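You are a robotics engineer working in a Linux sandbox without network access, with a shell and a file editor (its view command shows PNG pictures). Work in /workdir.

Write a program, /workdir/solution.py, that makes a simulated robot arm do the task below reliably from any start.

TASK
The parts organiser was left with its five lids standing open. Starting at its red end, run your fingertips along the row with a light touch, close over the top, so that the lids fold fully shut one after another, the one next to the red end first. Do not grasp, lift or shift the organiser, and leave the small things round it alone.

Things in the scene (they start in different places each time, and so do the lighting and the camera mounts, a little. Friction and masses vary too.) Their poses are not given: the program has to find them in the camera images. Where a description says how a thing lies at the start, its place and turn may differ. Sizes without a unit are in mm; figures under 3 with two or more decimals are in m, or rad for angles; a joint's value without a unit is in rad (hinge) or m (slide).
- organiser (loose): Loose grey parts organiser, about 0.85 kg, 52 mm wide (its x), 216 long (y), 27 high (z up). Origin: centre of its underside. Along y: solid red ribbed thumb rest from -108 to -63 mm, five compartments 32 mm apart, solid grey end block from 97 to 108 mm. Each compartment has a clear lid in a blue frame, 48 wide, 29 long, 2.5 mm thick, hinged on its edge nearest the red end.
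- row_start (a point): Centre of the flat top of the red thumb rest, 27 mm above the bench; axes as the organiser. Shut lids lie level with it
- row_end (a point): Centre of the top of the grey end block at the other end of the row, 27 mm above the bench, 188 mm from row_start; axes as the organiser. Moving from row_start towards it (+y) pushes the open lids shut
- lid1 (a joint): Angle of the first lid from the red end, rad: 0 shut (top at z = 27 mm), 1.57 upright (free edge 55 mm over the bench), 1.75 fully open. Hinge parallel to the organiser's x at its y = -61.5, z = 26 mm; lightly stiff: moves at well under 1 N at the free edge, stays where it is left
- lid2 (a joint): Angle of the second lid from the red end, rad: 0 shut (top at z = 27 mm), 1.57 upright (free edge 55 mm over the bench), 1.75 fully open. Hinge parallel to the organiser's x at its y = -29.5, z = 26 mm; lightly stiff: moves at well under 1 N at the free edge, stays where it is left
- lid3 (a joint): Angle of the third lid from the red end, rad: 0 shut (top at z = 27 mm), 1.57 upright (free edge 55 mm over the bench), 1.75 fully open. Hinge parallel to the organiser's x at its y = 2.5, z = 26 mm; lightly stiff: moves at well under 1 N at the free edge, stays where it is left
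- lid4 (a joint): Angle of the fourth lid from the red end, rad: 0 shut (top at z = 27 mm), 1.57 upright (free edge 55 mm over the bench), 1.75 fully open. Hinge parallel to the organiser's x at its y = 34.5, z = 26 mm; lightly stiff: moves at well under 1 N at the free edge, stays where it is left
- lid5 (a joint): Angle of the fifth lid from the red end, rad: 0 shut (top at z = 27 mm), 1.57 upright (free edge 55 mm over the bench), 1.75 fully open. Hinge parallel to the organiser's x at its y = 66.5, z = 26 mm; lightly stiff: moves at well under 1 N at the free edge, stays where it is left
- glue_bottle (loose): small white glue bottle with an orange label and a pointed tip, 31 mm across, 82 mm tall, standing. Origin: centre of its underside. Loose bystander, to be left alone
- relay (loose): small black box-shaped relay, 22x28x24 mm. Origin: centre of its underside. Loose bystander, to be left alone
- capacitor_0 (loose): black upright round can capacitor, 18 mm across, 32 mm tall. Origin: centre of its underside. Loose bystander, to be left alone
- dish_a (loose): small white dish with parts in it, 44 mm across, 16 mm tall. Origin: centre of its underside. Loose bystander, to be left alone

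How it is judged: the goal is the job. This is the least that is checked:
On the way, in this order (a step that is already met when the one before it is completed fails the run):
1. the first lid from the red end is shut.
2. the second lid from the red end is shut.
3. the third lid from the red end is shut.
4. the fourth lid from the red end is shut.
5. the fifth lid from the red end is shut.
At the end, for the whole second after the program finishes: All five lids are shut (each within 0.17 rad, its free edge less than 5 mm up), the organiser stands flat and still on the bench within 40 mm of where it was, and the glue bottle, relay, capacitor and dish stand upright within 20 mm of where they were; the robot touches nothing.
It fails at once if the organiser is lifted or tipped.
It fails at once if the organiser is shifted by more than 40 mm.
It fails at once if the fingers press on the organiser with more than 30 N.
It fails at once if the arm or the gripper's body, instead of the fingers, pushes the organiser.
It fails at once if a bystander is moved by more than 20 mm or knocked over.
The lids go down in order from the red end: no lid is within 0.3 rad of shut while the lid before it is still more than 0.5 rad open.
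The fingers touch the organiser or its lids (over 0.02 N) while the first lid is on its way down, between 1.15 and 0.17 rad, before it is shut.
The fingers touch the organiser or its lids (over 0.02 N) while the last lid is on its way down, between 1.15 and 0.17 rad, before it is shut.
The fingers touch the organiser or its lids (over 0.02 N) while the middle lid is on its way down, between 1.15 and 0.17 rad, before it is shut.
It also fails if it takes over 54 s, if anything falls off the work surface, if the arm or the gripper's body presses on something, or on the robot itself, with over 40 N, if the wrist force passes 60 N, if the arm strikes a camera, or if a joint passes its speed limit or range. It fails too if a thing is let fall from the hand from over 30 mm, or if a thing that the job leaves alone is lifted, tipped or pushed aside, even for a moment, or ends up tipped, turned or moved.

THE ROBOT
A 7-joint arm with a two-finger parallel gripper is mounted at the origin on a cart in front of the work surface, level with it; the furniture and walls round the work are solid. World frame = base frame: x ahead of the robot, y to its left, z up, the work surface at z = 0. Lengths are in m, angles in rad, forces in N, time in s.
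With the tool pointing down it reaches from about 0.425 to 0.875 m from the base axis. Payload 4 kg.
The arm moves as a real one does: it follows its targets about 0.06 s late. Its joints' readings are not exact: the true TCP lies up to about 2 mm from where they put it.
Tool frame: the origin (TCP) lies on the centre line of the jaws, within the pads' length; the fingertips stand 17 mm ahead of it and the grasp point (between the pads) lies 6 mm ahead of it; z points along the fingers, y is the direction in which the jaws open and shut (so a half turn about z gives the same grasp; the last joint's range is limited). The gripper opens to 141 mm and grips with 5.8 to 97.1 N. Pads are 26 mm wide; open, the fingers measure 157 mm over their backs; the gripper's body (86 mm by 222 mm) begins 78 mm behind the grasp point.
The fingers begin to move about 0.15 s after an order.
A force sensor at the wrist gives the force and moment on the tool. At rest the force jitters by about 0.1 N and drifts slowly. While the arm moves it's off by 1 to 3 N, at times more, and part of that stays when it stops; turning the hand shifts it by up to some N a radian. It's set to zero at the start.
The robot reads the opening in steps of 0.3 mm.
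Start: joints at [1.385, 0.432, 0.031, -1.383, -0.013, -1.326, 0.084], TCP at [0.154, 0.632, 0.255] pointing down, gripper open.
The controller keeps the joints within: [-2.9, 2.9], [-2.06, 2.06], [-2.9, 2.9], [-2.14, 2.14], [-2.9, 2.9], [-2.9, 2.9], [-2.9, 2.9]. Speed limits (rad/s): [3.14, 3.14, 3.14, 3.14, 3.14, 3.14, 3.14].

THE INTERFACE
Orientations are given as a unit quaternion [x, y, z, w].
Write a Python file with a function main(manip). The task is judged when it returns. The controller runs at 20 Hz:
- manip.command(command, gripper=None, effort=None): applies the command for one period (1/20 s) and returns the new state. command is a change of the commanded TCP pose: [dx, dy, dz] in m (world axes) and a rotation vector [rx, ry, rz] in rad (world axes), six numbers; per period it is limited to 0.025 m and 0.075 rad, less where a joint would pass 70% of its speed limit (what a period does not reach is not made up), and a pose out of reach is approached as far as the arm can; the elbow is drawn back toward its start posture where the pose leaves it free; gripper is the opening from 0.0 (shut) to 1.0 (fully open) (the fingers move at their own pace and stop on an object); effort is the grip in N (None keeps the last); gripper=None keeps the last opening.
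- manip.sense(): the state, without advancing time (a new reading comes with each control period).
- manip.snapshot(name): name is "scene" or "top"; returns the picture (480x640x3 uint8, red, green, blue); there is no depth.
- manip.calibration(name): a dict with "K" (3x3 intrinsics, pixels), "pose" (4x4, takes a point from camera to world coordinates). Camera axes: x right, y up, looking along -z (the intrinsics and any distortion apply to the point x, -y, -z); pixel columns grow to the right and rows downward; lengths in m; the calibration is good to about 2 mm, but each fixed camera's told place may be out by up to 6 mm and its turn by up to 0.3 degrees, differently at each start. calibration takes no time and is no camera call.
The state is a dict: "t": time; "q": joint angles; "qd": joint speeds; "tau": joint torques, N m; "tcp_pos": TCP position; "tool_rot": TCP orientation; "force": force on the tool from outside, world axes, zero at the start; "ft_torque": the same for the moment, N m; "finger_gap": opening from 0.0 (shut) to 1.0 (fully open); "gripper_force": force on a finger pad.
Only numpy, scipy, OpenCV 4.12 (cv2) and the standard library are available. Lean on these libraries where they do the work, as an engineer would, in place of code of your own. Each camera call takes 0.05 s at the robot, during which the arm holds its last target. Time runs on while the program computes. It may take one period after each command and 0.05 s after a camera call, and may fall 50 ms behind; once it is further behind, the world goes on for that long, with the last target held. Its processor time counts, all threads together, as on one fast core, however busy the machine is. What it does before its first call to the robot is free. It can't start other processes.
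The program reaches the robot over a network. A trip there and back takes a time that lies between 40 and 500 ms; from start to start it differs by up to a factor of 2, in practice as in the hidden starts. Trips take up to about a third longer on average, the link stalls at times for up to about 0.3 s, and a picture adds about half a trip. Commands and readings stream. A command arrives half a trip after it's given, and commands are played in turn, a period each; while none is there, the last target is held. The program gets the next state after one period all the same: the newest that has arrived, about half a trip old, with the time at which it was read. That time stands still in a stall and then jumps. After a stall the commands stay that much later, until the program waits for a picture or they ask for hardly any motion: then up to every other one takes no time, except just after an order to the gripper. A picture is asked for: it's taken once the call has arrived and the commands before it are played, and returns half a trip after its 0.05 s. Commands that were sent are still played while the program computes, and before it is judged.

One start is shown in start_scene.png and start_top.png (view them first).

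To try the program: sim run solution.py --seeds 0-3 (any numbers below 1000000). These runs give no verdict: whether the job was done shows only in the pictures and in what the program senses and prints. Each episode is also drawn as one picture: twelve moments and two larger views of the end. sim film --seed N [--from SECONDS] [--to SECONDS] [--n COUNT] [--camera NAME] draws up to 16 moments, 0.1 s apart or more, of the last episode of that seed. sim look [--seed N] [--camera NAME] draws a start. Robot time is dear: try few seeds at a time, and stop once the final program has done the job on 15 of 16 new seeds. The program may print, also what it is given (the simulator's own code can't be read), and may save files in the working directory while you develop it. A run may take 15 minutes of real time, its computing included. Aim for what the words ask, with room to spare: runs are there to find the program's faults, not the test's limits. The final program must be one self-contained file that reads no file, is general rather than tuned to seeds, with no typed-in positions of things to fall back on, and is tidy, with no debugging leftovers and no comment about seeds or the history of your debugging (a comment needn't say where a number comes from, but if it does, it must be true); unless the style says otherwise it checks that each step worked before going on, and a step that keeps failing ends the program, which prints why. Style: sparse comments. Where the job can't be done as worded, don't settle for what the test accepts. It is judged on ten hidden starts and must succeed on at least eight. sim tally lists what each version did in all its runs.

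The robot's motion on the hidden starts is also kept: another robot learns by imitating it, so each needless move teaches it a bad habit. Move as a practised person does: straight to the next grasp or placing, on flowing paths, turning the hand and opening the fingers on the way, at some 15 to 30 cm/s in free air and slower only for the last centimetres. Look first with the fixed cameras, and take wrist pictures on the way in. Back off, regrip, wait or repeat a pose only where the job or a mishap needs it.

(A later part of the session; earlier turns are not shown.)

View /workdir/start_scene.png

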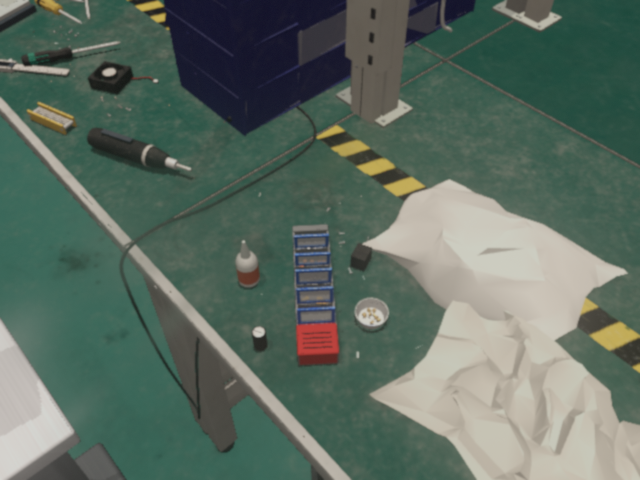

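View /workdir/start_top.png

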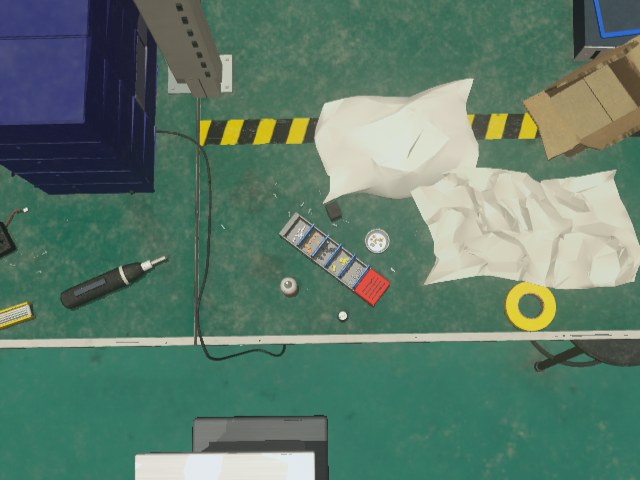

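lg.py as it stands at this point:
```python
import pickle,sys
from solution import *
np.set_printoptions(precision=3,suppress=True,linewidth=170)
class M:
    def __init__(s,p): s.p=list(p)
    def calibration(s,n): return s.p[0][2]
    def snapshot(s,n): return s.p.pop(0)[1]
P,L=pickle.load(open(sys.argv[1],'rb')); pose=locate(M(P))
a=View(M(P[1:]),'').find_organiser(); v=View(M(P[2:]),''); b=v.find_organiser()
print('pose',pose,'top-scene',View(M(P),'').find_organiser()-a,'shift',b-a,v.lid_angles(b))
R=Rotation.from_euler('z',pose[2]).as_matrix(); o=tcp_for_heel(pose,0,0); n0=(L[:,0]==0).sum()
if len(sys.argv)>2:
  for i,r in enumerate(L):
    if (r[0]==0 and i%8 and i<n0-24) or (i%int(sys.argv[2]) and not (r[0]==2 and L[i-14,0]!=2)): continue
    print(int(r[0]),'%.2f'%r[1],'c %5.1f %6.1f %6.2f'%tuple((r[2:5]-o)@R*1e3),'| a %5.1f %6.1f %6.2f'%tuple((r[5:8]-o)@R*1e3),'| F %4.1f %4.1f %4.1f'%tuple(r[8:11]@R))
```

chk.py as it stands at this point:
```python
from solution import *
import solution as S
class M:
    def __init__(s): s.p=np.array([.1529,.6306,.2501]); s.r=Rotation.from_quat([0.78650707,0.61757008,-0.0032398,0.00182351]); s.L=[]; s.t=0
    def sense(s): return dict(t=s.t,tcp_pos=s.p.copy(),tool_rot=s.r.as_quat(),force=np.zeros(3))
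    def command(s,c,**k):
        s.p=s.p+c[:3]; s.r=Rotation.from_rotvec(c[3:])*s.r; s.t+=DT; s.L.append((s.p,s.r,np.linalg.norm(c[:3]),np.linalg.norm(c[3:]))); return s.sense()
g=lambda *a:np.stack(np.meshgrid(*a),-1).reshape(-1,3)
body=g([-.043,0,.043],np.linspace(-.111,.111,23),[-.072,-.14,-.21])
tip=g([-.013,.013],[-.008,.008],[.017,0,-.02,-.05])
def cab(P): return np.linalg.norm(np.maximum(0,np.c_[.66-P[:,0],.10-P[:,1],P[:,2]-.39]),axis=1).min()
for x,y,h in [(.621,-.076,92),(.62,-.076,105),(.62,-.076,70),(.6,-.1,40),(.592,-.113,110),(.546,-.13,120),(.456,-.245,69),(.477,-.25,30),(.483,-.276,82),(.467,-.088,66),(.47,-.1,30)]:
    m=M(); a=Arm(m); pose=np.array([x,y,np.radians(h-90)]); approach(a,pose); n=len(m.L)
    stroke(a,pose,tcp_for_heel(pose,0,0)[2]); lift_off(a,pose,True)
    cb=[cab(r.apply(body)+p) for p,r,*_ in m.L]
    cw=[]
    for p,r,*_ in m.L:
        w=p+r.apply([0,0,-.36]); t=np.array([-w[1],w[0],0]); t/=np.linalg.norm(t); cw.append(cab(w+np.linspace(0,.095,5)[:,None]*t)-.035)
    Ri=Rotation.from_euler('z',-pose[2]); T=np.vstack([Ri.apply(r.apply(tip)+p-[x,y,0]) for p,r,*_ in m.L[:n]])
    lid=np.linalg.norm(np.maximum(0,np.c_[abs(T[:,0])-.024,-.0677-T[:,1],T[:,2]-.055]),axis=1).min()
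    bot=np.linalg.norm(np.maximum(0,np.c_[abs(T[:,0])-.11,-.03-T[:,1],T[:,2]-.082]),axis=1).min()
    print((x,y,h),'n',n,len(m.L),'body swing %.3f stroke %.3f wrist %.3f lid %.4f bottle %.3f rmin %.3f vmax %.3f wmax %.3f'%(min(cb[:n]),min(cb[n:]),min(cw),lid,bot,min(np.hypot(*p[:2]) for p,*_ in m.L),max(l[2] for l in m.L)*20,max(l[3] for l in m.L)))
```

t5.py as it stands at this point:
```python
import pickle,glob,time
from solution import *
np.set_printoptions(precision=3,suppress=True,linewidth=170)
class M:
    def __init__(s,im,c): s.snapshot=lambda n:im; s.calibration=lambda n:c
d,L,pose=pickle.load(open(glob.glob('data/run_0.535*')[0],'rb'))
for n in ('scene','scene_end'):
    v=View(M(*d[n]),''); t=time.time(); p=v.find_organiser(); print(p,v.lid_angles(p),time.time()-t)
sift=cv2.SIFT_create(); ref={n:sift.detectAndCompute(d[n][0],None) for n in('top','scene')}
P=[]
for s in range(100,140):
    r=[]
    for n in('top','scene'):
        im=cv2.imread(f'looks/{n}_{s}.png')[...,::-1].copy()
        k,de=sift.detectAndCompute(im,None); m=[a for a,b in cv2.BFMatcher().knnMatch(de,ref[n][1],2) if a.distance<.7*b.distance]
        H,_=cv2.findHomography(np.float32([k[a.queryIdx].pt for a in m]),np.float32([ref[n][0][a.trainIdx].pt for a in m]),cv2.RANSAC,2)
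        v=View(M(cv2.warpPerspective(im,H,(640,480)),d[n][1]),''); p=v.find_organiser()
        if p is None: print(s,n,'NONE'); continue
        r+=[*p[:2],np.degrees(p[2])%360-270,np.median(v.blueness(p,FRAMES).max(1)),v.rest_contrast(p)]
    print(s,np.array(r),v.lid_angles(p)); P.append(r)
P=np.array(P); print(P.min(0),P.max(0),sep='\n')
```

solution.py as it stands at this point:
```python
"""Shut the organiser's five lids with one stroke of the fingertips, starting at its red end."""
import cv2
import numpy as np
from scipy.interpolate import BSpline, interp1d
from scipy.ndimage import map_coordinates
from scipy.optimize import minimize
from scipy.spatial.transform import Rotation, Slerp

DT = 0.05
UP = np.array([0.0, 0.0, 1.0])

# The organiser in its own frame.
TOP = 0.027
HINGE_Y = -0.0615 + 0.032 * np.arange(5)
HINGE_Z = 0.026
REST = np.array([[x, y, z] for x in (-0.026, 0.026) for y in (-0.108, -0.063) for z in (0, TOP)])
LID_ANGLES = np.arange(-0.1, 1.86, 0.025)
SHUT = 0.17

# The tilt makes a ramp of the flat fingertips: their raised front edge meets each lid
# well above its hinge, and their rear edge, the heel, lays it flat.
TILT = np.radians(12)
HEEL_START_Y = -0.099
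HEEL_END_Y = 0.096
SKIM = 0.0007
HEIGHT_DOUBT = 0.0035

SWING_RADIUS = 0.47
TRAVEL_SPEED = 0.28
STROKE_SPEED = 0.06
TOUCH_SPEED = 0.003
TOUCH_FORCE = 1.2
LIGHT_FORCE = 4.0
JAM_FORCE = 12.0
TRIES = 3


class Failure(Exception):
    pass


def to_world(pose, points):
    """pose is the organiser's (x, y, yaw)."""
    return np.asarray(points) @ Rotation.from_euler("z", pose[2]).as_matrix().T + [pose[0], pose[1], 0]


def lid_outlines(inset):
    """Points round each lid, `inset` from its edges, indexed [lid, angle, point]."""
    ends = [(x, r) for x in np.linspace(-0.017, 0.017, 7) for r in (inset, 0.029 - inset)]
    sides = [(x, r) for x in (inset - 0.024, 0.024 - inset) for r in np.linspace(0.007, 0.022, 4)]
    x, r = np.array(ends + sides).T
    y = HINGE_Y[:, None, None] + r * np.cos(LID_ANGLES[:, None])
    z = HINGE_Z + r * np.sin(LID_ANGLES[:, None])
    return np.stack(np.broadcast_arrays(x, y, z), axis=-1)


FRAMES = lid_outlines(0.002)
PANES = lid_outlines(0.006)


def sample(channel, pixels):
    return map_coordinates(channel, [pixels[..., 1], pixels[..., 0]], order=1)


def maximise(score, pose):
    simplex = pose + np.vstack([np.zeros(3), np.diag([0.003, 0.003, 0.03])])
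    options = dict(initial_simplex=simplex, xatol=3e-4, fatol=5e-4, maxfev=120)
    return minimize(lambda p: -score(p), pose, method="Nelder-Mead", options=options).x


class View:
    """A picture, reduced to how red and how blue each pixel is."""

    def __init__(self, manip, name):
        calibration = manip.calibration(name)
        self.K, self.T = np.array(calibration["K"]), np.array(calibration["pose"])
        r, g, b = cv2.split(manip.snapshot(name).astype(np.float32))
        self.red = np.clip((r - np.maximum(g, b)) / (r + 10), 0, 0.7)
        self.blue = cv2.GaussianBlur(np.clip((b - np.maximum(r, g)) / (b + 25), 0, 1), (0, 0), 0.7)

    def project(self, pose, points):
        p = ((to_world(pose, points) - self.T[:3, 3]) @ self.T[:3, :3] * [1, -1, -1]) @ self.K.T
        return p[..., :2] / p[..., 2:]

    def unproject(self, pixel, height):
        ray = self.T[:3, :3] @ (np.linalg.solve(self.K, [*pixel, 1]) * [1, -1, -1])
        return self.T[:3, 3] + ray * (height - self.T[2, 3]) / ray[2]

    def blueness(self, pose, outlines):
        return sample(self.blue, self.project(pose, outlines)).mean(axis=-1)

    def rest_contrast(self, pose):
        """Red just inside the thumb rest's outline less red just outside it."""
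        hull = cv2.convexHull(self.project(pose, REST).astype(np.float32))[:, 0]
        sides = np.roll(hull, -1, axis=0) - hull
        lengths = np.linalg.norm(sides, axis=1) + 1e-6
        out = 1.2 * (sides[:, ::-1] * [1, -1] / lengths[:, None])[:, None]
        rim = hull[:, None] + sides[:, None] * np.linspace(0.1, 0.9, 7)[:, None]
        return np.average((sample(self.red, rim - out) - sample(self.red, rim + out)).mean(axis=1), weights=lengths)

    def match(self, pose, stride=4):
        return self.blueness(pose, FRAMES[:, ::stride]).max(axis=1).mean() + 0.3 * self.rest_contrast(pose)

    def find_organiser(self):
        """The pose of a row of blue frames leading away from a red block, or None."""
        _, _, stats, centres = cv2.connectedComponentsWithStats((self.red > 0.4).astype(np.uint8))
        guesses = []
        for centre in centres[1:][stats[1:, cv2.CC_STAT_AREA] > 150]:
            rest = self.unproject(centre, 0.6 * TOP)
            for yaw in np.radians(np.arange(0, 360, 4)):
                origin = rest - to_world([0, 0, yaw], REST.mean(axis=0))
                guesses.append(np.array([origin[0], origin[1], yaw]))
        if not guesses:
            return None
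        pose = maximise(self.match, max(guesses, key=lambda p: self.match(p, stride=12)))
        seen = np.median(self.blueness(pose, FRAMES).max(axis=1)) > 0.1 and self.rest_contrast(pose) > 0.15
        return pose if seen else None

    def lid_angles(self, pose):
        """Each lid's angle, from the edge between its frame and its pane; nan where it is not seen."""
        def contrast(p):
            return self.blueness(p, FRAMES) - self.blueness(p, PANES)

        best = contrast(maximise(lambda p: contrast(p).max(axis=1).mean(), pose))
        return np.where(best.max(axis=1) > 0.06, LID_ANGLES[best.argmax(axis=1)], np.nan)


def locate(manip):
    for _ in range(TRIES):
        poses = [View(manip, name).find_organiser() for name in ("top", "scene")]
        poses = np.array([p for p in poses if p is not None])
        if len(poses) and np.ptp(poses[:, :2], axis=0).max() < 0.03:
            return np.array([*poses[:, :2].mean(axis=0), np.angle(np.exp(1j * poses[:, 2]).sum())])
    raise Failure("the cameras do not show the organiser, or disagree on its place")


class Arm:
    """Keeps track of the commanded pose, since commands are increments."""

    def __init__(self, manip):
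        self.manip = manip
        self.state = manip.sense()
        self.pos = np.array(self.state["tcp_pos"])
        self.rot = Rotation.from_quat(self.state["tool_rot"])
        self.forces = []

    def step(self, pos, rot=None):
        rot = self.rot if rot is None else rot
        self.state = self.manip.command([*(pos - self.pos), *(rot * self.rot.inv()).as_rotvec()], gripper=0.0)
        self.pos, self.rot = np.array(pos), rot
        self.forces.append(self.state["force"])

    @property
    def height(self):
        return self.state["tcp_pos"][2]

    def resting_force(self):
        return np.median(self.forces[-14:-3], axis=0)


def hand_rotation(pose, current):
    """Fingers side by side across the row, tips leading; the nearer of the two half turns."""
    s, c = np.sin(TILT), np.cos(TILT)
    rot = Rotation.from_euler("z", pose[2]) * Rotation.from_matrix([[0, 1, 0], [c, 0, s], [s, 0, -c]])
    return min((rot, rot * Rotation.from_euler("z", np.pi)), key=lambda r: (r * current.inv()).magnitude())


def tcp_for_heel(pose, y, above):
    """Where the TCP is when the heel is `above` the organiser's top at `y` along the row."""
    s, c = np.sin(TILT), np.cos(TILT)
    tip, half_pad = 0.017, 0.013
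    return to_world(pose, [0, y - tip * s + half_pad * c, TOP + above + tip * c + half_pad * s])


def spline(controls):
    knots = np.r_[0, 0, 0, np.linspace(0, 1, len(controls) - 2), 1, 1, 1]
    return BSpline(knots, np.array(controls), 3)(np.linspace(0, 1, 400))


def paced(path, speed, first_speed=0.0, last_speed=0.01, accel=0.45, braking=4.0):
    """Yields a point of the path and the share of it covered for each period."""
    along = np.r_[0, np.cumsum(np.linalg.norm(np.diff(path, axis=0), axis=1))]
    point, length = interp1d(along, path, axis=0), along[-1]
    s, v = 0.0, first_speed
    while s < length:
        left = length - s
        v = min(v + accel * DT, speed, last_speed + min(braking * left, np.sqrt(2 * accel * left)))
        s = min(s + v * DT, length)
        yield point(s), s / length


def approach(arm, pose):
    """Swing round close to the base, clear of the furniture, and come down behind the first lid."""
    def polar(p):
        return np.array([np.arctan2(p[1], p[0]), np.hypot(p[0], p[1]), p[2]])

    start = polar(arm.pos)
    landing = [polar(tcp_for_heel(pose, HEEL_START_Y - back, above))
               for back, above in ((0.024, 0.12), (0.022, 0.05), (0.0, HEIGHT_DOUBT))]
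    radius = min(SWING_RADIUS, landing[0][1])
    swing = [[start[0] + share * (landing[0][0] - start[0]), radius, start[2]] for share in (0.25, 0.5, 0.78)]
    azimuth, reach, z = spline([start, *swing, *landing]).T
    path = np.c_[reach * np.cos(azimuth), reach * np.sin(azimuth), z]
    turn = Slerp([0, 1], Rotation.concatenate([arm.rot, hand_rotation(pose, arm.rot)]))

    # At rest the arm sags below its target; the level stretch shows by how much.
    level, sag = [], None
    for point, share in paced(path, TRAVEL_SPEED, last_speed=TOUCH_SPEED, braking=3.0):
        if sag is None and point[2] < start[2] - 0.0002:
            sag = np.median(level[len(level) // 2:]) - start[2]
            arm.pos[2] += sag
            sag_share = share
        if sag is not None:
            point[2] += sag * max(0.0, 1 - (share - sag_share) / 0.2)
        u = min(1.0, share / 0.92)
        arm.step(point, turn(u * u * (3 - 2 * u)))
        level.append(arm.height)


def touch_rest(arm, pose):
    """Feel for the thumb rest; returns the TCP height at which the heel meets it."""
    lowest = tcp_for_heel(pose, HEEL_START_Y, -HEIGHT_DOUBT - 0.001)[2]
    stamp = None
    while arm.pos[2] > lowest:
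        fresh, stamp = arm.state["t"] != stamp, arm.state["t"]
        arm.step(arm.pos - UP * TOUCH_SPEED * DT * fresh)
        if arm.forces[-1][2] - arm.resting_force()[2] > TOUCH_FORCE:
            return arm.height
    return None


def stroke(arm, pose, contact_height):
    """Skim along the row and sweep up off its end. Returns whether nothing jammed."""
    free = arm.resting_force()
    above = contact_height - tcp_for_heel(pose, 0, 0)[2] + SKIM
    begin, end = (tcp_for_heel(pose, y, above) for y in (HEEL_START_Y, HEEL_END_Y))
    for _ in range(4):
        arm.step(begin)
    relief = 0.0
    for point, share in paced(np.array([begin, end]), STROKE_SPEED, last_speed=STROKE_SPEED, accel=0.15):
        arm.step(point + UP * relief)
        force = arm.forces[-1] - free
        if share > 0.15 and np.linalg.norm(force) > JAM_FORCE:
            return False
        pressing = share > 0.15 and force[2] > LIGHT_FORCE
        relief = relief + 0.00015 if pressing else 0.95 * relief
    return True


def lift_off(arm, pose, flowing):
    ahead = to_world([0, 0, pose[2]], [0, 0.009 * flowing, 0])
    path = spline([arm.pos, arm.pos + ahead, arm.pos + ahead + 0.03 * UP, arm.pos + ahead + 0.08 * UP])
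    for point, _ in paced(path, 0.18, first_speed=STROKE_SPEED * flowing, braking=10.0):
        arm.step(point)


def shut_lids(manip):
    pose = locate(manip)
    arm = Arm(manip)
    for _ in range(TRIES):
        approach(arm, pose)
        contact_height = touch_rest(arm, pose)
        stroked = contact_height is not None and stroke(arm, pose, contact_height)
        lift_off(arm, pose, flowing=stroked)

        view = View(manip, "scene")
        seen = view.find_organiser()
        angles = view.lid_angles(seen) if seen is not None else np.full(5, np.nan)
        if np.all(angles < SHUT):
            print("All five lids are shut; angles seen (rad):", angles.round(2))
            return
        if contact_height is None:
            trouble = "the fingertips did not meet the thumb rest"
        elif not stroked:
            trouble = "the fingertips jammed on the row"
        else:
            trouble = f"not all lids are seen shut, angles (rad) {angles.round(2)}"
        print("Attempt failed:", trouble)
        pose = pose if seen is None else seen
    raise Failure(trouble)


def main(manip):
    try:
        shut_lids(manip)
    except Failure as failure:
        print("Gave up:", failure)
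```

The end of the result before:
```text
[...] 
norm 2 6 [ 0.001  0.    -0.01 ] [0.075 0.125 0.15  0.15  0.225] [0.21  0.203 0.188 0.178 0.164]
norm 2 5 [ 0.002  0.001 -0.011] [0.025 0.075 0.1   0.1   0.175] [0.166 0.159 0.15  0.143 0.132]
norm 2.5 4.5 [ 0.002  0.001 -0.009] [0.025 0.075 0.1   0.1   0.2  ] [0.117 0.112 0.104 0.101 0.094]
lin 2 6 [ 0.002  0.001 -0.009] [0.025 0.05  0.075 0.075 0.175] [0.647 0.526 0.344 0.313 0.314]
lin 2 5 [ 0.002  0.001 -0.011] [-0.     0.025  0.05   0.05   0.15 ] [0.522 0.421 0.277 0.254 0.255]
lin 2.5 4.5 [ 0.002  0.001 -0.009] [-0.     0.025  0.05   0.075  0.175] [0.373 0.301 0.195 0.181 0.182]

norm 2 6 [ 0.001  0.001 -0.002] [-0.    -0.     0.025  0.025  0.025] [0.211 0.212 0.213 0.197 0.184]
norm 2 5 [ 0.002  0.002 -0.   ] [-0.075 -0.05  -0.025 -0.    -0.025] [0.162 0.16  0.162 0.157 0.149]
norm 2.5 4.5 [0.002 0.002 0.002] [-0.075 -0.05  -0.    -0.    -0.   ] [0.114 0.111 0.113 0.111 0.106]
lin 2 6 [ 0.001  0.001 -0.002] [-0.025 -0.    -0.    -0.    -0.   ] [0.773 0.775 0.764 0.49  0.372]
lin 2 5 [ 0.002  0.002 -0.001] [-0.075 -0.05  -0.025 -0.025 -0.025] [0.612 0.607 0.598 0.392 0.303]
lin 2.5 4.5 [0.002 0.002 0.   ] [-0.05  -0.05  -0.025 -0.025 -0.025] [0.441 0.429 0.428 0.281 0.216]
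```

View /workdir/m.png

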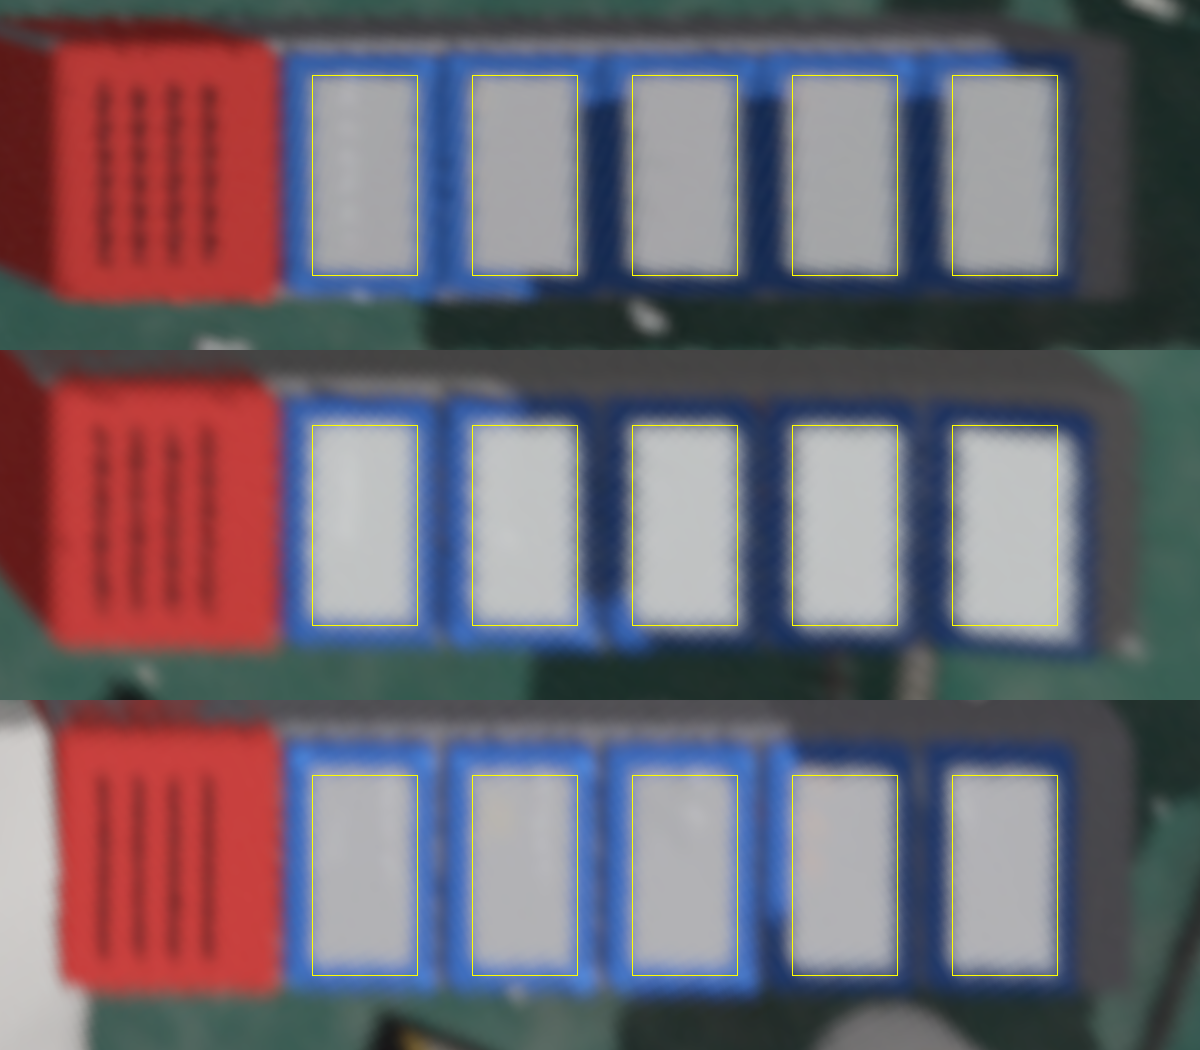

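```bash
cd /workdir; python3 - <<'E'
s=open('solution.py').read()
def rep(a,b):
    global s
    assert s.count(a)==1,a
    s=s.replace(a,b)
rep("PANES = lid_outlines(0.006)","PANES = lid_outlines(0.0055)")
rep("SHUT = 0.17","SHUT = 0.15")
rep("""(0, 0), 0.7)
""","""(0, 0), 0.7)
        self.tint = cv2.GaussianBlur(b - r, (0, 0), 0.5)
""")
rep("""            return self.blueness(p, FRAMES) - self.blueness(p, PANES)
""","""            frames, panes = (sample(self.tint, self.project(p, o)).mean(axis=-1) for o in (FRAMES, PANES))
            return (frames - panes) / 255
""")
rep("best.max(axis=1) > 0.06","best.max(axis=1) > 0.03")
rep("""SKIM = 0.0007
HEIGHT_DOUBT = 0.0035
""","""HEIGHT_DOUBT = 0.004
# A heel that rubs drags the organiser, so it skims just over the shut lids.
RELEASE = 0.0025
SKIM = 0.0008
FINGER_GAP = 0.03
""")
rep("STROKE_SPEED = 0.06","STROKE_SPEED = 0.05")
rep("LIGHT_FORCE = 4.0","LIGHT_FORCE = 2.0")
rep("JAM_FORCE = 12.0","JAM_FORCE = 10.0")
a=s.index("class Arm:"); b=s.index("    @property")
s=s[:a]+'''class Arm:
    """Turns poses into the controller's increments; `trim` is added to every height."""

    def __init__(self, manip):
        self.manip = manip
        self.state = manip.sense()
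        self.pos = self.sent = np.array(self.state["tcp_pos"])
        self.rot = Rotation.from_quat(self.state["tool_rot"])
        self.trim = 0.0
        self.fresh = True
        self.forces = []

    def step(self, pos, rot=None, gripper=None):
        rot = self.rot if rot is None else rot
        target = pos + self.trim * UP
        state = self.manip.command([*(target - self.sent), *(rot * self.rot.inv()).as_rotvec()], gripper=gripper)
        self.fresh = state["t"] > self.state["t"]
        self.state, self.pos, self.sent, self.rot = state, pos, target, rot
        if self.fresh:
            self.forces.append(np.array(state["force"]))

'''+s[b:]
a=s.index("def paced("); b=s.index("def main(")
s=s[:a]+'''def paced(path, speed, first_speed=0.0, last_speed=0.01, accel=0.45, braking=3.0):
    """Yields a point and the share of the path covered for each period, slowing for bends and the end."""
    along = np.r_[0, np.cumsum(np.linalg.norm(np.diff(path, axis=0), axis=1))]
    point, length = interp1d(along, path, axis=0), along[-1]
    bend = np.linalg.norm(np.gradient(np.gradient(path, along, axis=0), along, axis=0), axis=1)
    limit = np.minimum(np.sqrt(1.5 * accel / (bend + 1e-6)), last_speed + braking * (length - along))
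    limit = np.sqrt(np.minimum.accumulate((limit**2 + 2 * accel * along)[::-1])[::-1] - 2 * accel * along)
    s, v = 0.0, first_speed
    while s < length:
        v = min(v + accel * DT, speed, np.interp(s, along, limit))
        s = min(s + v * DT, length)
        yield point(s), s / length


def approach(arm, pose, from_afar):
    """Come down behind the first lid; from afar, swing round close to the base, clear of the furniture."""
    def polar(p):
        return np.array([np.arctan2(p[1], p[0]), np.hypot(p[0], p[1]), p[2]])

    start = polar(arm.pos)
    landing = [polar(tcp_for_heel(pose, HEEL_START_Y - back, above))
               for back, above in ((0.024, 0.12), (0.022, 0.05), (0.0, HEIGHT_DOUBT))]
    swing = [[start[0] + share * (landing[0][0] - start[0]), min(SWING_RADIUS, landing[0][1]), start[2]]
             for share in (0.25, 0.5, 0.78) if from_afar]
    azimuth, reach, z = spline([start, *swing, *landing]).T
    path = np.c_[reach * np.cos(azimuth), reach * np.sin(azimuth), z]
    turn = Slerp([0, 1], Rotation.concatenate([arm.rot, hand_rotation(pose, arm.rot)]))

    # The arm starts sagging below its target; the level stretch of the swing shows by how much.
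    rises, gripper = [], FINGER_GAP
    for point, share in paced(path, TRAVEL_SPEED, last_speed=TOUCH_SPEED):
        u = min(1.0, share / 0.92)
        arm.step(point, turn(u * u * (3 - 2 * u)), gripper)
        gripper = None
        if from_afar and point[2] > start[2] - 0.0002:
            rises.append(arm.height - start[2])
        elif from_afar:
            arm.trim -= 0.15 * (arm.trim + np.median(rises[len(rises) // 3:]))


def touch_rest(arm, pose):
    """Feel for the thumb rest; returns the TCP height at which the heel meets it, or None."""
    lowest = tcp_for_heel(pose, HEEL_START_Y, -HEIGHT_DOUBT - 0.001)[2]
    while arm.pos[2] > lowest:
        if arm.forces[-1][2] - arm.resting_force()[2] > TOUCH_FORCE:
            return arm.height
        arm.step(arm.pos - UP * TOUCH_SPEED * DT * arm.fresh)
    return None


def stroke(arm, pose, contact_height):
    """Ease off the thumb rest and skim along the row. Returns False if the fingers jam."""
    free = arm.resting_force()
    row = to_world([0, 0, pose[2]], [0, 1, 0])
    begin, end = (tcp_for_heel(pose, y, 0) for y in (HEEL_START_Y, HEEL_END_Y))

    def height_at(point):
        return contact_height + np.interp((point - begin) @ row, [0.015, 0.05], [RELEASE, SKIM])

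    for _ in range(3):
        arm.step(np.array([*begin[:2], height_at(begin)]))
    path = np.linspace(begin, end, 50)
    for point, share in paced(path, STROKE_SPEED, last_speed=STROKE_SPEED, accel=0.12):
        arm.step(np.array([*point[:2], height_at(point)]))
        if share < 0.1 or not arm.fresh:
            continue
        force = arm.forces[-1] - free
        if np.linalg.norm(force) > JAM_FORCE:
            return False
        low = np.clip(height_at(arm.state["tcp_pos"]) - arm.height, -0.001, 0.001)
        arm.trim += (0.08 if low > 0 else 0.03) * low
        if force[2] > LIGHT_FORCE and arm.height < contact_height + SKIM:
            arm.trim += 0.00015
    return True


def lift_off(arm, pose, flowing):
    ahead = arm.pos + to_world([0, 0, pose[2]], [0, 0.01 * flowing, 0])
    path = spline([arm.pos, ahead + 0.0002 * UP, ahead + 0.025 * UP, ahead + 0.08 * UP])
    for point, _ in paced(path, 0.18, first_speed=STROKE_SPEED * flowing, braking=8.0):
        arm.step(point)


def shut_lids(manip):
    pose = locate(manip)
    arm = Arm(manip)
    for attempt in range(TRIES):
        approach(arm, pose, from_afar=attempt == 0)
        contact_height = touch_rest(arm, pose)
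        stroked = contact_height is not None and stroke(arm, pose, contact_height)
        lift_off(arm, pose, flowing=stroked)

        view = View(manip, "scene")
        seen = view.find_organiser()
        angles = np.full(5, np.nan) if seen is None else view.lid_angles(seen)
        if contact_height is None:
            trouble = "the fingertips did not meet the thumb rest"
        elif not stroked:
            trouble = "the fingertips jammed on the row"
        elif not np.all(angles < SHUT):
            trouble = f"not all lids are seen shut, angles (rad) {angles.round(2)}"
        else:
            print("All five lids are shut; angles seen (rad):", angles.round(2))
            return
        print("Attempt failed:", trouble)
        pose = pose if seen is None else seen
    raise Failure(trouble)


'''+s[b:]
open('solution.py','w').write(s)
E
sed -i 's/approach(a,pose);/approach(a,pose,True);/' chk.py; python3 chk.py
cat >> lg.py <<'E'
k=np.argmax(L[:,0]==2); zc=L[k-1,7]; A=(L[:,5:8]-o)@R*1e3; F=(L[:,8:11]-np.median(L[k-14:k-3,8:11],0))@R; S=(L[:,0]>=2)&(A[:,1]>-62)&(A[:,1]<97)&(A[:,2]<12)
d=(L[:,7]-zc)*1e3
print('  contact %.2f touchF %.1f touch_s %.1f | gap min %.2f max %.2f at edges'%((zc-o[2])*1e3,F[k-3:k+12,2].max(),(L[:,0]==1).sum()*.05,d[S].min(),d[S].max()),np.array([d[S][np.abs(A[S,1]-y).argmin()] for y in HINGE_Y*1e3+27]).round(1),'Fy %.1f Fz %.1f'%(F[S,1].min(),F[S,2].max()),'T %.1f'%L[-1,1])
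E
(sed 's/^TRIES = 3/TRIES = 1/' solution.py; cat hook.py) > exp.py; sim run exp.py --seeds 124,3,119 | tee out.txt; n=3; for f in $(grep -o 'data/r_.*pkl' out.txt); do python3 lg.py $f $n; n=; done
```

```text
(0.621, -0.076, 92) n 103 205 body swing 0.059 stroke 0.030 wrist 0.023 lid 0.0059 bottle 0.044 rmin 0.470 vmax 0.280 wmax 0.008
(0.62, -0.076, 105) n 103 205 body swing 0.047 stroke 0.010 wrist 0.030 lid 0.0059 bottle 0.044 rmin 0.470 vmax 0.280 wmax 0.012
(0.62, -0.076, 70) n 101 203 body swing 0.076 stroke 0.037 wrist 0.019 lid 0.0059 bottle 0.044 rmin 0.470 vmax 0.280 wmax 0.005
(0.6, -0.1, 40) n 100 202 body swing 0.102 stroke 0.032 wrist 0.051 lid 0.0059 bottle 0.044 rmin 0.470 vmax 0.280 wmax 0.015
(0.592, -0.113, 110) n 105 207 body swing 0.059 stroke 0.043 wrist 0.074 lid 0.0059 bottle 0.044 rmin 0.470 vmax 0.280 wmax 0.013
(0.546, -0.13, 120) n 105 207 body swing 0.069 stroke 0.103 wrist 0.121 lid 0.0059 bottle 0.044 rmin 0.470 vmax 0.280 wmax 0.017
(0.456, -0.245, 69) n 112 214 body swing 0.084 stroke 0.253 wrist 0.235 lid 0.0059 bottle 0.044 rmin 0.470 vmax 0.280 wmax 0.005
(0.477, -0.25, 30) n 110 212 body swing 0.104 stroke 0.216 wrist 0.234 lid 0.0059 bottle 0.044 rmin 0.470 vmax 0.280 wmax 0.017
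(0.483, -0.276, 82) n 114 216 body swing 0.081 stroke 0.255 wrist 0.250 lid 0.0059 bottle 0.044 rmin 0.470 vmax 0.280 wmax 0.005
(0.467, -0.088, 66) n 101 203 body swing 0.094 stroke 0.108 wrist 0.143 lid 0.0059 bottle 0.044 rmin 0.462 vmax 0.280 wmax 0.006
(0.47, -0.1, 30) n 97 199 body swing 0.180 stroke 0.122 wrist 0.133 lid 0.0059 bottle 0.044 rmin 0.403 vmax 0.280 wmax 0.020
seed 124: ran (13.12 s, 0.19 s of it while the program computed)
  peaks (forces smoothed over 0.04 s; joint_speed as a share of its limit): {'wrist_N': 3.12, 'joint_speed': 0.29}
  printed:
    All five lids are shut; angles seen (rad): [0.02 0.05 0.07 0.1  0.07]
    data/r_1799214833.8198.pkl
seed 3: ran (14.02 s, 0.24 s of it while the program computed)
  peaks (forces smoothed over 0.04 s; joint_speed as a share of its limit): {'wrist_N': 4.68, 'joint_speed': 0.24}
  printed:
    All five lids are shut; angles seen (rad): [ 0.02  0.02 -0.    0.02 -0.  ]
    data/r_1799214834.8992.pkl
seed 119: ran (13.72 s, 0.17 s of it while the program computed)
  peaks (forces smoothed over 0.04 s; joint_speed as a share of its limit): {'wrist_N': 7.45, 'joint_speed': 0.26}
  printed:
    All five lids are shut; angles seen (rad): [0.02 0.05 0.05 0.05 0.02]
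    data/r_1799214835.1703.pkl
seed 3 drawn, picture: /workdir/pics/film_12_3.png
seed 119 drawn, picture: /workdir/pics/film_12_119.png
seed 124 drawn, picture: /workdir/pics/film_12_124.png
3 run
pose [ 0.628 -0.066  0.053] top-scene [ 0.005 -0.012  0.028] shift [-0.002 -0.     0.016] [0.025 0.05  0.075 0.1   0.075]
0 0.72 c -436.9  710.6 203.76 | a -437.6  711.5 203.71 | F  0.1  0.2 -0.4
0 1.93 c -299.7  480.5 203.76 | a -330.6  548.9 209.48 | F  0.1  0.6 -0.5
0 3.12 c -153.4  178.7 199.86 | a -186.9  256.7 209.32 | F -0.3 -0.3 -0.6
0 4.33 c  -9.0  -99.1  96.15 | a -42.5  -35.7 142.49 | F -0.8 -0.2 -0.0
0 4.62 c  -0.4 -112.4  42.44 | a -12.6 -100.1  99.92 | F  0.6  0.9  1.0
0 4.78 c   0.0 -108.3  26.83 | a  -6.6 -118.8  71.53 | F -0.8 -0.6 -1.6
0 4.92 c   0.1 -104.9  17.52 | a   0.5 -115.0  47.38 | F  0.5 -0.4 -1.1
0 5.07 c   0.0 -102.6  11.91 | a   1.1 -109.2  29.43 | F -0.3  0.5 -0.1
0 5.20 c   0.0 -101.1   8.49 | a   1.5 -104.1  19.67 | F -0.4 -0.6 -0.2
0 5.36 c   0.0 -100.1   6.40 | a   2.0  -99.1  12.65 | F  0.3  0.4 -0.5
0 5.52 c   0.0  -99.5   5.12 | a   1.7  -97.9   8.54 | F -0.2  0.5 -0.3
0 5.67 c   0.0  -99.2   4.34 | a   0.9  -99.1   5.94 | F -0.0 -0.3 -0.6
1 5.83 c   0.0  -99.0   3.85 | a   0.3  -99.6   3.73 | F  0.1  0.2 -0.2
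1 5.93 c   0.0  -99.0   3.40 | a  -0.1  -99.7   2.46 | F -0.0  0.4  0.1
2 6.10 c   0.0  -99.0   4.17 | a  -0.2  -99.7   1.66 | F -0.6  0.3  2.9
2 6.17 c   0.0  -99.0   4.17 | a  -0.2  -99.7   1.71 | F -0.4 -0.0  1.8
2 6.20 c   0.0  -99.0   4.17 | a  -0.2  -99.7   1.72 | F -0.6  0.1  1.7
2 6.22 c   0.0  -98.7   4.17 | a  -0.2  -99.7   1.73 | F -0.4  0.3  1.3
2 6.32 c   0.0  -98.1   4.17 | a  -0.1  -99.6   1.77 | F -0.8 -0.3  1.1
2 6.37 c   0.0  -97.2   4.17 | a  -0.0  -99.5   1.80 | F -0.6 -0.4  0.5
2 6.37 c   0.0  -96.0   4.17 | a  -0.0  -99.5   1.80 | F -0.6 -0.4  0.5
2 6.47 c   0.0  -94.5   4.17 | a   0.8  -98.5   3.02 | F  0.2 -0.0  0.0
2 6.52 c  -0.0  -92.7   4.17 | a   1.0  -97.9   3.29 | F  0.1 -0.0 -0.4
2 6.58 c   0.0  -90.6   4.17 | a   0.9  -97.1   3.37 | F -0.1  0.4 -0.5
2 6.63 c   0.0  -88.2   4.17 | a   0.9  -96.7   3.43 | F  0.3  0.0 -0.2
2 6.68 c   0.0  -85.7   4.17 | a   0.8  -96.1   3.50 | F  0.3 -0.0  0.0
2 6.73 c  -0.0  -83.2   4.13 | a   0.7  -95.4   3.54 | F  0.1 -0.7  0.1
2 6.78 c   0.0  -80.7   4.01 | a   0.6  -94.3   3.59 | F -0.0  0.3 -0.4
2 6.87 c  -0.0  -75.7   3.76 | a   0.5  -91.6   3.65 | F -0.3  0.1  0.2
2 7.03 c   0.0  -68.2   3.40 | a   0.3  -84.7   3.69 | F -0.0 -0.6 -0.0
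2 7.17 c  -0.0  -60.7   3.04 | a   0.8  -75.2   3.43 | F -0.2  0.3 -0.1
2 7.33 c   0.0  -53.2   2.67 | a   0.9  -67.3   3.15 | F -0.3  0.1 -0.3
2 7.47 c   0.0  -45.7   2.47 | a   0.9  -60.4   2.91 | F -0.7 -0.7 -0.2
2 7.59 c   0.0  -38.2   2.47 | a   0.7  -56.3   2.71 | F  0.1 -1.5  0.2
2 7.78 c  -0.0  -30.7   2.47 | a   0.6  -45.7   2.34 | F -0.1 -1.0 -0.3
2 7.92 c   0.0  -23.2   2.47 | a   1.1  -36.1   2.40 | F  0.2 -0.2 -0.0
2 8.07 c  -0.0  -15.7   2.47 | a   1.1  -29.9   2.52 | F  0.0 -0.4  0.8
2 8.21 c   0.0   -8.2   2.47 | a   0.7  -24.6   2.43 | F  0.7 -0.7 -0.8
2 8.38 c   0.0   -0.7   2.47 | a   0.5  -16.5   2.42 | F  0.1 -0.2 -0.2
2 8.47 c   0.0    6.8   2.47 | a   0.8   -9.5   2.47 | F  1.0  0.6 -0.7
2 8.68 c   0.0   14.3   2.47 | a   1.0    1.0   2.48 | F -0.4 -0.7  0.0
2 8.82 c   0.0   21.8   2.47 | a   0.9    6.6   2.52 | F  0.3 -1.1 -0.8
2 8.97 c  -0.0   29.3   2.47 | a   0.6   13.2   2.43 | F  0.2 -1.2 -0.2
2 9.12 c  -0.0   36.8   2.47 | a   0.8   23.0   2.47 | F -0.0 -0.8  0.3
2 9.28 c   0.0   44.3   2.47 | a   0.9   31.0   2.46 | F  0.1 -0.3  0.3
2 9.40 c  -0.0   51.8   2.47 | a   1.0   36.4   2.58 | F  0.0 -1.0  0.1
2 9.57 c   0.0   59.3   2.47 | a   0.7   43.1   2.44 | F -0.2 -1.4 -0.2
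2 9.72 c  -0.0   66.8   2.47 | a   0.7   51.6   2.46 | F  0.1 -0.6 -0.3
2 9.87 c   0.0   74.3   2.47 | a   0.9   60.7   2.47 | F  0.2 -0.1 -1.0
2 10.03 c   0.0   81.8   2.47 | a   0.9   67.8   2.59 | F  0.1 -0.7  0.0
2 10.17 c  -0.0   89.3   2.47 | a   0.8   74.7   2.50 | F -0.3 -0.6  0.0
2 10.32 c  -0.0   96.0   2.47 | a   0.8   82.2   2.46 | F -0.4  0.1 -0.1
3 10.47 c   0.0  102.6   9.62 | a   0.8   90.0   2.45 | F -0.4 -0.3 -0.5
3 10.62 c   0.0  105.3  28.74 | a   0.8   97.0   2.45 | F -0.4  0.6 -0.6
3 10.75 c   0.0  105.9  55.15 | a   0.7  103.1   6.12 | F -0.0 -0.4 -0.8
3 10.92 c   0.0  106.0  73.97 | a  -1.4  109.5  24.40 | F  0.1  0.1 -0.7
3 11.07 c   0.0  106.0  81.56 | a   0.1  110.1  53.10 | F  0.6 -0.5 -0.1
  contact 1.67 touchF 3.1 touch_s 0.3 | gap min 0.68 max 1.25 at edges [0.7 0.8 0.8 0.8 0.8] Fy -3.1 Fz 1.0 T 11.2
pose [ 0.535 -0.139 -0.351] top-scene [ 0.001 -0.005  0.004] shift [-0.001  0.    -0.001] [ 0.025  0.025 -0.     0.025 -0.   ]
  contact 1.39 touchF 5.4 touch_s 1.1 | gap min 0.56 max 2.52 at edges [0.8 0.8 0.7 0.6 1.6] Fy -2.8 Fz 1.5 T 12.1
pose [ 0.536 -0.115 -1.045] top-scene [0.005 0.007 0.003] shift [ 0.    -0.001 -0.002] [0.025 0.05  0.05  0.05  0.025]
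  contact 1.04 touchF 6.6 touch_s 1.2 | gap min 0.21 max 1.19 at edges [0.6 0.9 0.9 0.9 0.8] Fy -2.4 Fz 1.9 T 11.8
```

```bash
cd /workdir; cat > df.py <<'E'
import pickle,sys
from solution import *
class M:
    def __init__(s,p): s.p=list(p)
    def calibration(s,n): return s.p[0][2]
    def snapshot(s,n): return s.p.pop(0)[1]
T=[]
for f in sys.argv[1:]:
    P,L=pickle.load(open(f,'rb')); v=View(M(P[1:]),''); w=View(M(P[-1:]),''); p=v.find_organiser()
    X,Y=np.meshgrid(np.arange(-40,40,.25),np.arange(-122,-76,.25),indexing='ij')
    uv=v.project(p,np.stack([X,Y,X*0+27],-1)/1e3).astype(np.float32)
    a,b=(cv2.remap(np.clip(u.red,0,.5),uv[...,0],uv[...,1],cv2.INTER_CUBIC) for u in(v,w))
    try: print(f,'rest shift mm',cv2.findTransformECC(a,b,np.eye(2,3,dtype=np.float32),cv2.MOTION_TRANSLATION)[1][:,2].round(1)*.25)
    except Exception: print('ecc fail')
    x,y=v.project(p,np.array([0,0,.03])).astype(int)
    A,B=(P[i][1][y-95:y+95,x-115:x+115,::-1] for i in (1,-1))
    T.append(cv2.resize(np.hstack([B,np.clip(cv2.absdiff(A,B).astype(int)*3,0,255).astype(np.uint8)]),None,fx=1.3 if len(sys.argv)>7 else 2,fy=1.3 if len(sys.argv)>7 else 2,interpolation=cv2.INTER_CUBIC))
k=3 if len(sys.argv)>7 else 2
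while len(T)%k: T.append(T[0]*0)
cv2.imwrite('m.png',np.vstack([np.hstack(T[i:i+k]) for i in range(0,len(T),k)]))
E
python3 df.py $(grep -o 'data/r_.*pkl' out.txt)
```

View /workdir/m.png

View /workdir/pics/film_12_119.png

```text
data/r_1799214833.8198.pkl rest shift mm [ 0. -0.]
data/r_1799214834.8992.pkl rest shift mm [2.1   1.175]
data/r_1799214835.1703.pkl rest shift mm [ 1.65  -0.775]
```

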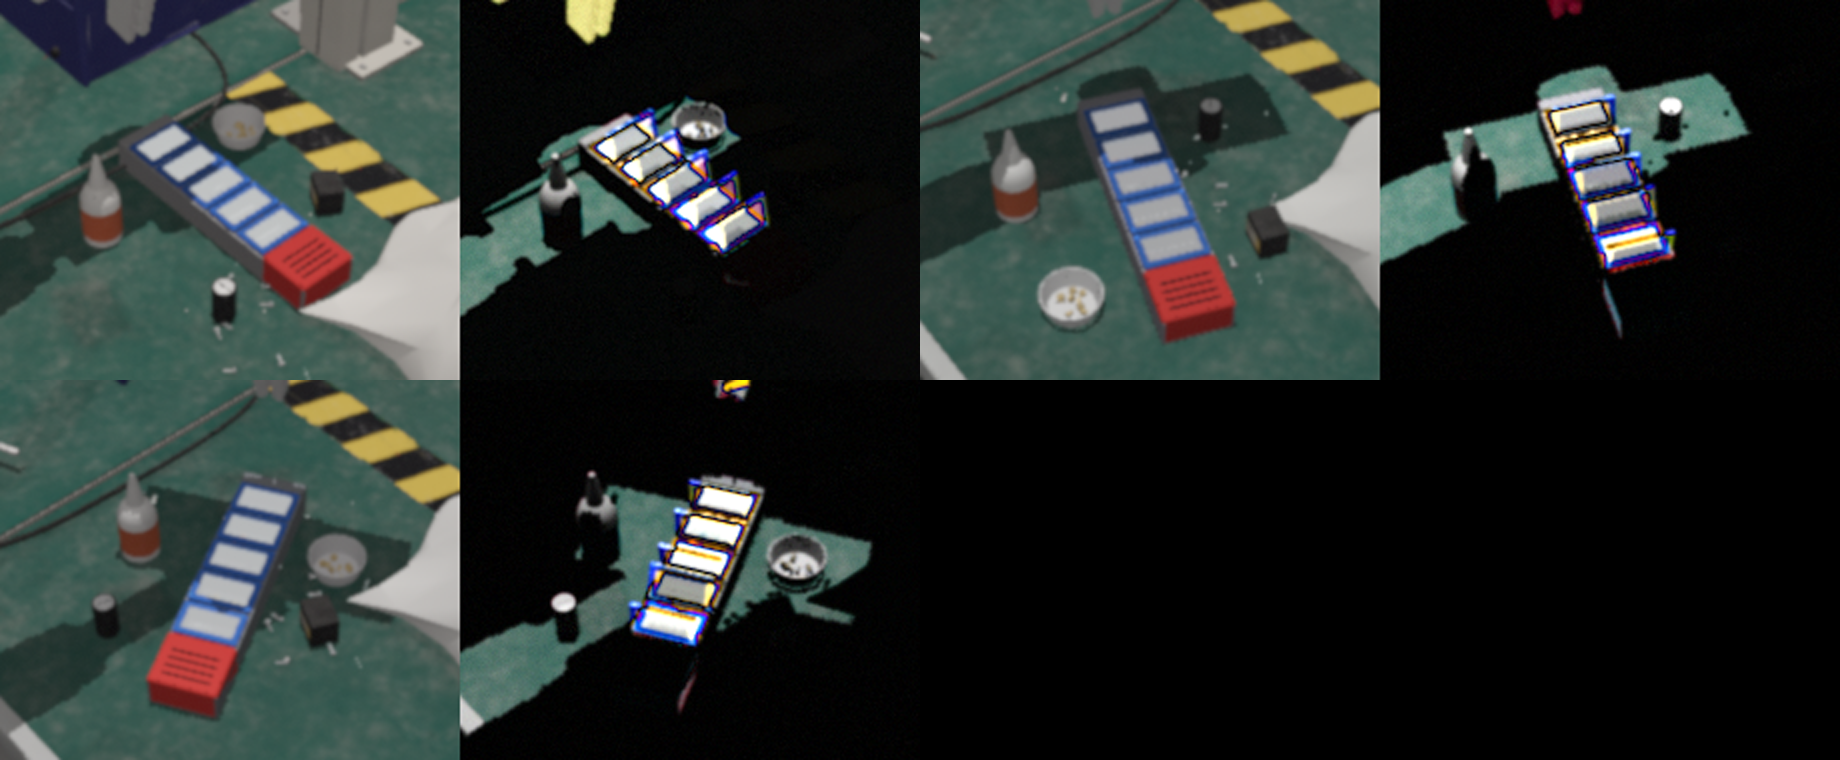

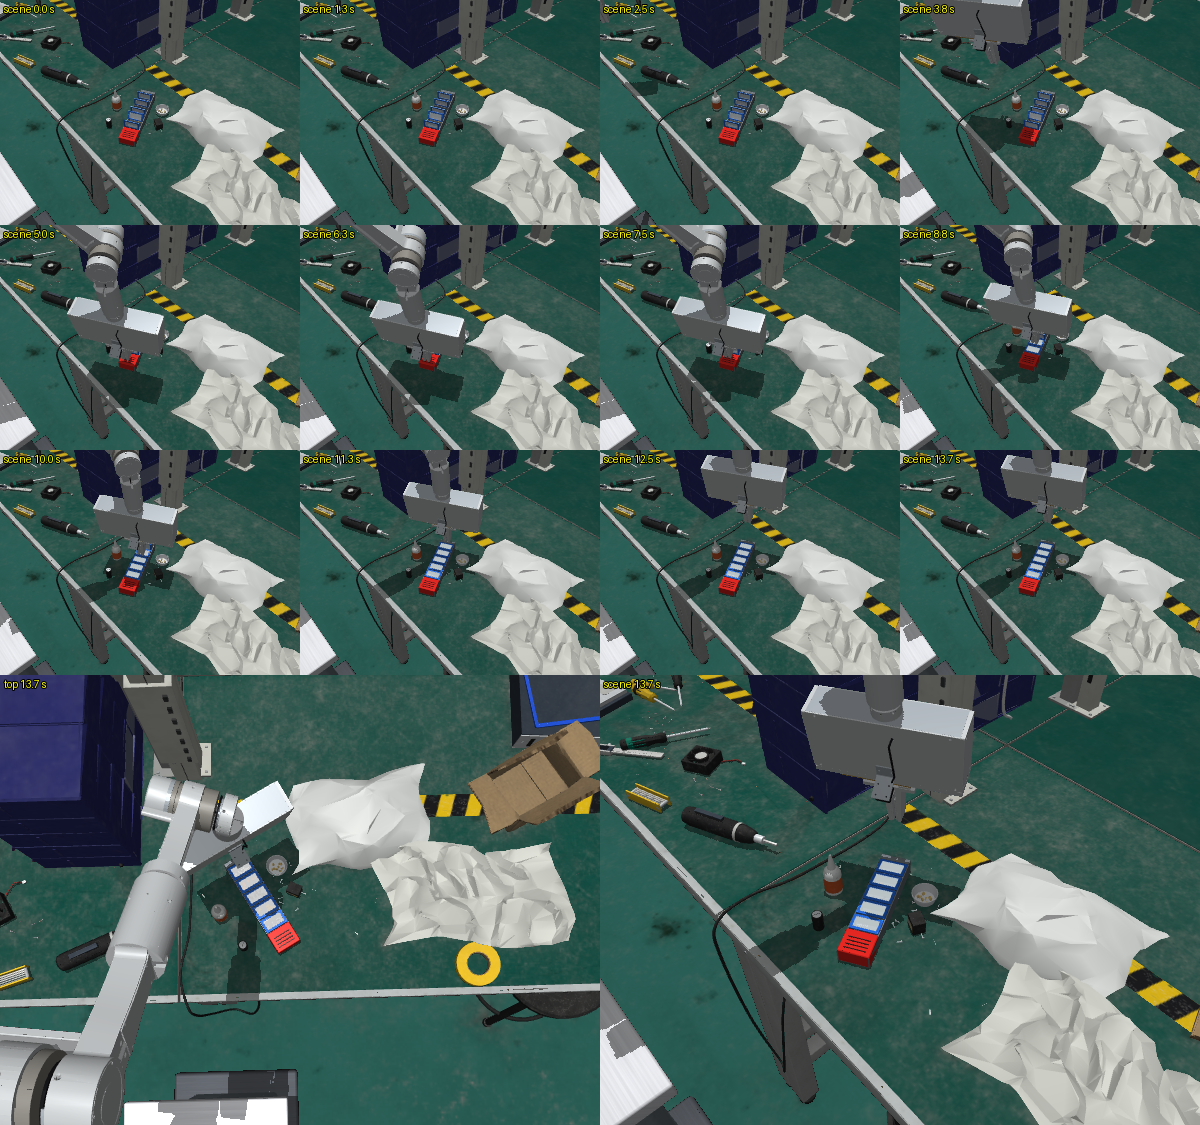

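```bash
cd /workdir; python3 - <<'E'
s=open('solution.py').read()
def rep(a,b):
    global s
    assert s.count(a)==1,a
    s=s.replace(a,b)
rep("""        self.blue = cv2.GaussianBlur(np.clip((b - np.maximum(r, g)) / (b + 25), 0, 1), (0, 0), 0.7)
""","""        blue = cv2.GaussianBlur(np.clip((b - np.maximum(r, g)) / (b + 25), 0, 1), (0, 0), 0.7)
        self.blue = cv2.morphologyEx(blue, cv2.MORPH_TOPHAT, np.ones((15, 15), np.uint8))  # thin things only
""")
rep("self.rest_contrast(pose) > 0.15","self.rest_contrast(pose) > 0.08")
open('solution.py','w').write(s)
E
for s in $(seq 140 189); do for c in top scene; do f=$(sim look --seed $s --camera $c | awk '{print $2}'); mv $f looks/${c}_$s.png; done; done
sed -i 's/range(100,140)/range(100,190)/; s/np.degrees(p\[2\])%360-270/(np.degrees(p[2])+90)%360/; s/print(s,np.array(r),v.lid_angles(p)); //' t5.py; echo "print('max disagreement',np.abs(P[:,:3]-P[:,5:8]).max(0)); print(np.c_[np.arange(100,190),P[:,:3]][np.argsort(-(P[:,0]+P[:,1]))[:6]])" >> t5.py; python3 t5.py
(cat solution.py; cat <<'E'

_stroke = stroke
def stroke(arm, pose, contact_height, n=[0]):
    n[0] += 1
    return _stroke(arm, pose, contact_height + (0.006 if n[0] == 1 else 0))
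E
cat hook.py) > exp.py; sim run exp.py --seeds 135
```

```text
[ 0.535 -0.137  5.931] [0.875 1.325 1.375 1.725 1.55 ] 0.10351920127868652
[ 0.536 -0.135  5.933] [0.1   0.125 0.125 0.1   0.025] 0.10740327835083008
[ 0.456 -0.288 27.419  0.167  0.251  0.456 -0.283 27.408  0.185  0.243]
[  0.621  -0.076 126.68    0.248   0.686   0.62   -0.071 127.263   0.293   0.458]
max disagreement [0.003 0.007 1.177]
[[124.      0.621  -0.076  92.026]
 [104.      0.561  -0.076  72.434]
 [114.      0.567  -0.087  74.161]
 [138.      0.592  -0.113 109.713]
 [144.      0.582  -0.104  41.242]
 [179.      0.551  -0.085  58.513]]
seed 135: ran (22.79 s, 0.33 s of it while the program computed)
  peaks (forces smoothed over 0.04 s; joint_speed as a share of its limit): {'wrist_N': 6.52, 'joint_speed': 0.36}
  printed:
    Attempt failed: not all lids are seen shut, angles (rad) [0.22 0.22 0.22 0.22 0.2 ]
    All five lids are shut; angles seen (rad): [-0.   -0.   -0.   -0.    0.02]
    data/r_1799215086.6598.pkl
seed 135 drawn, picture: /workdir/pics/film_13_135.png
1 run
```

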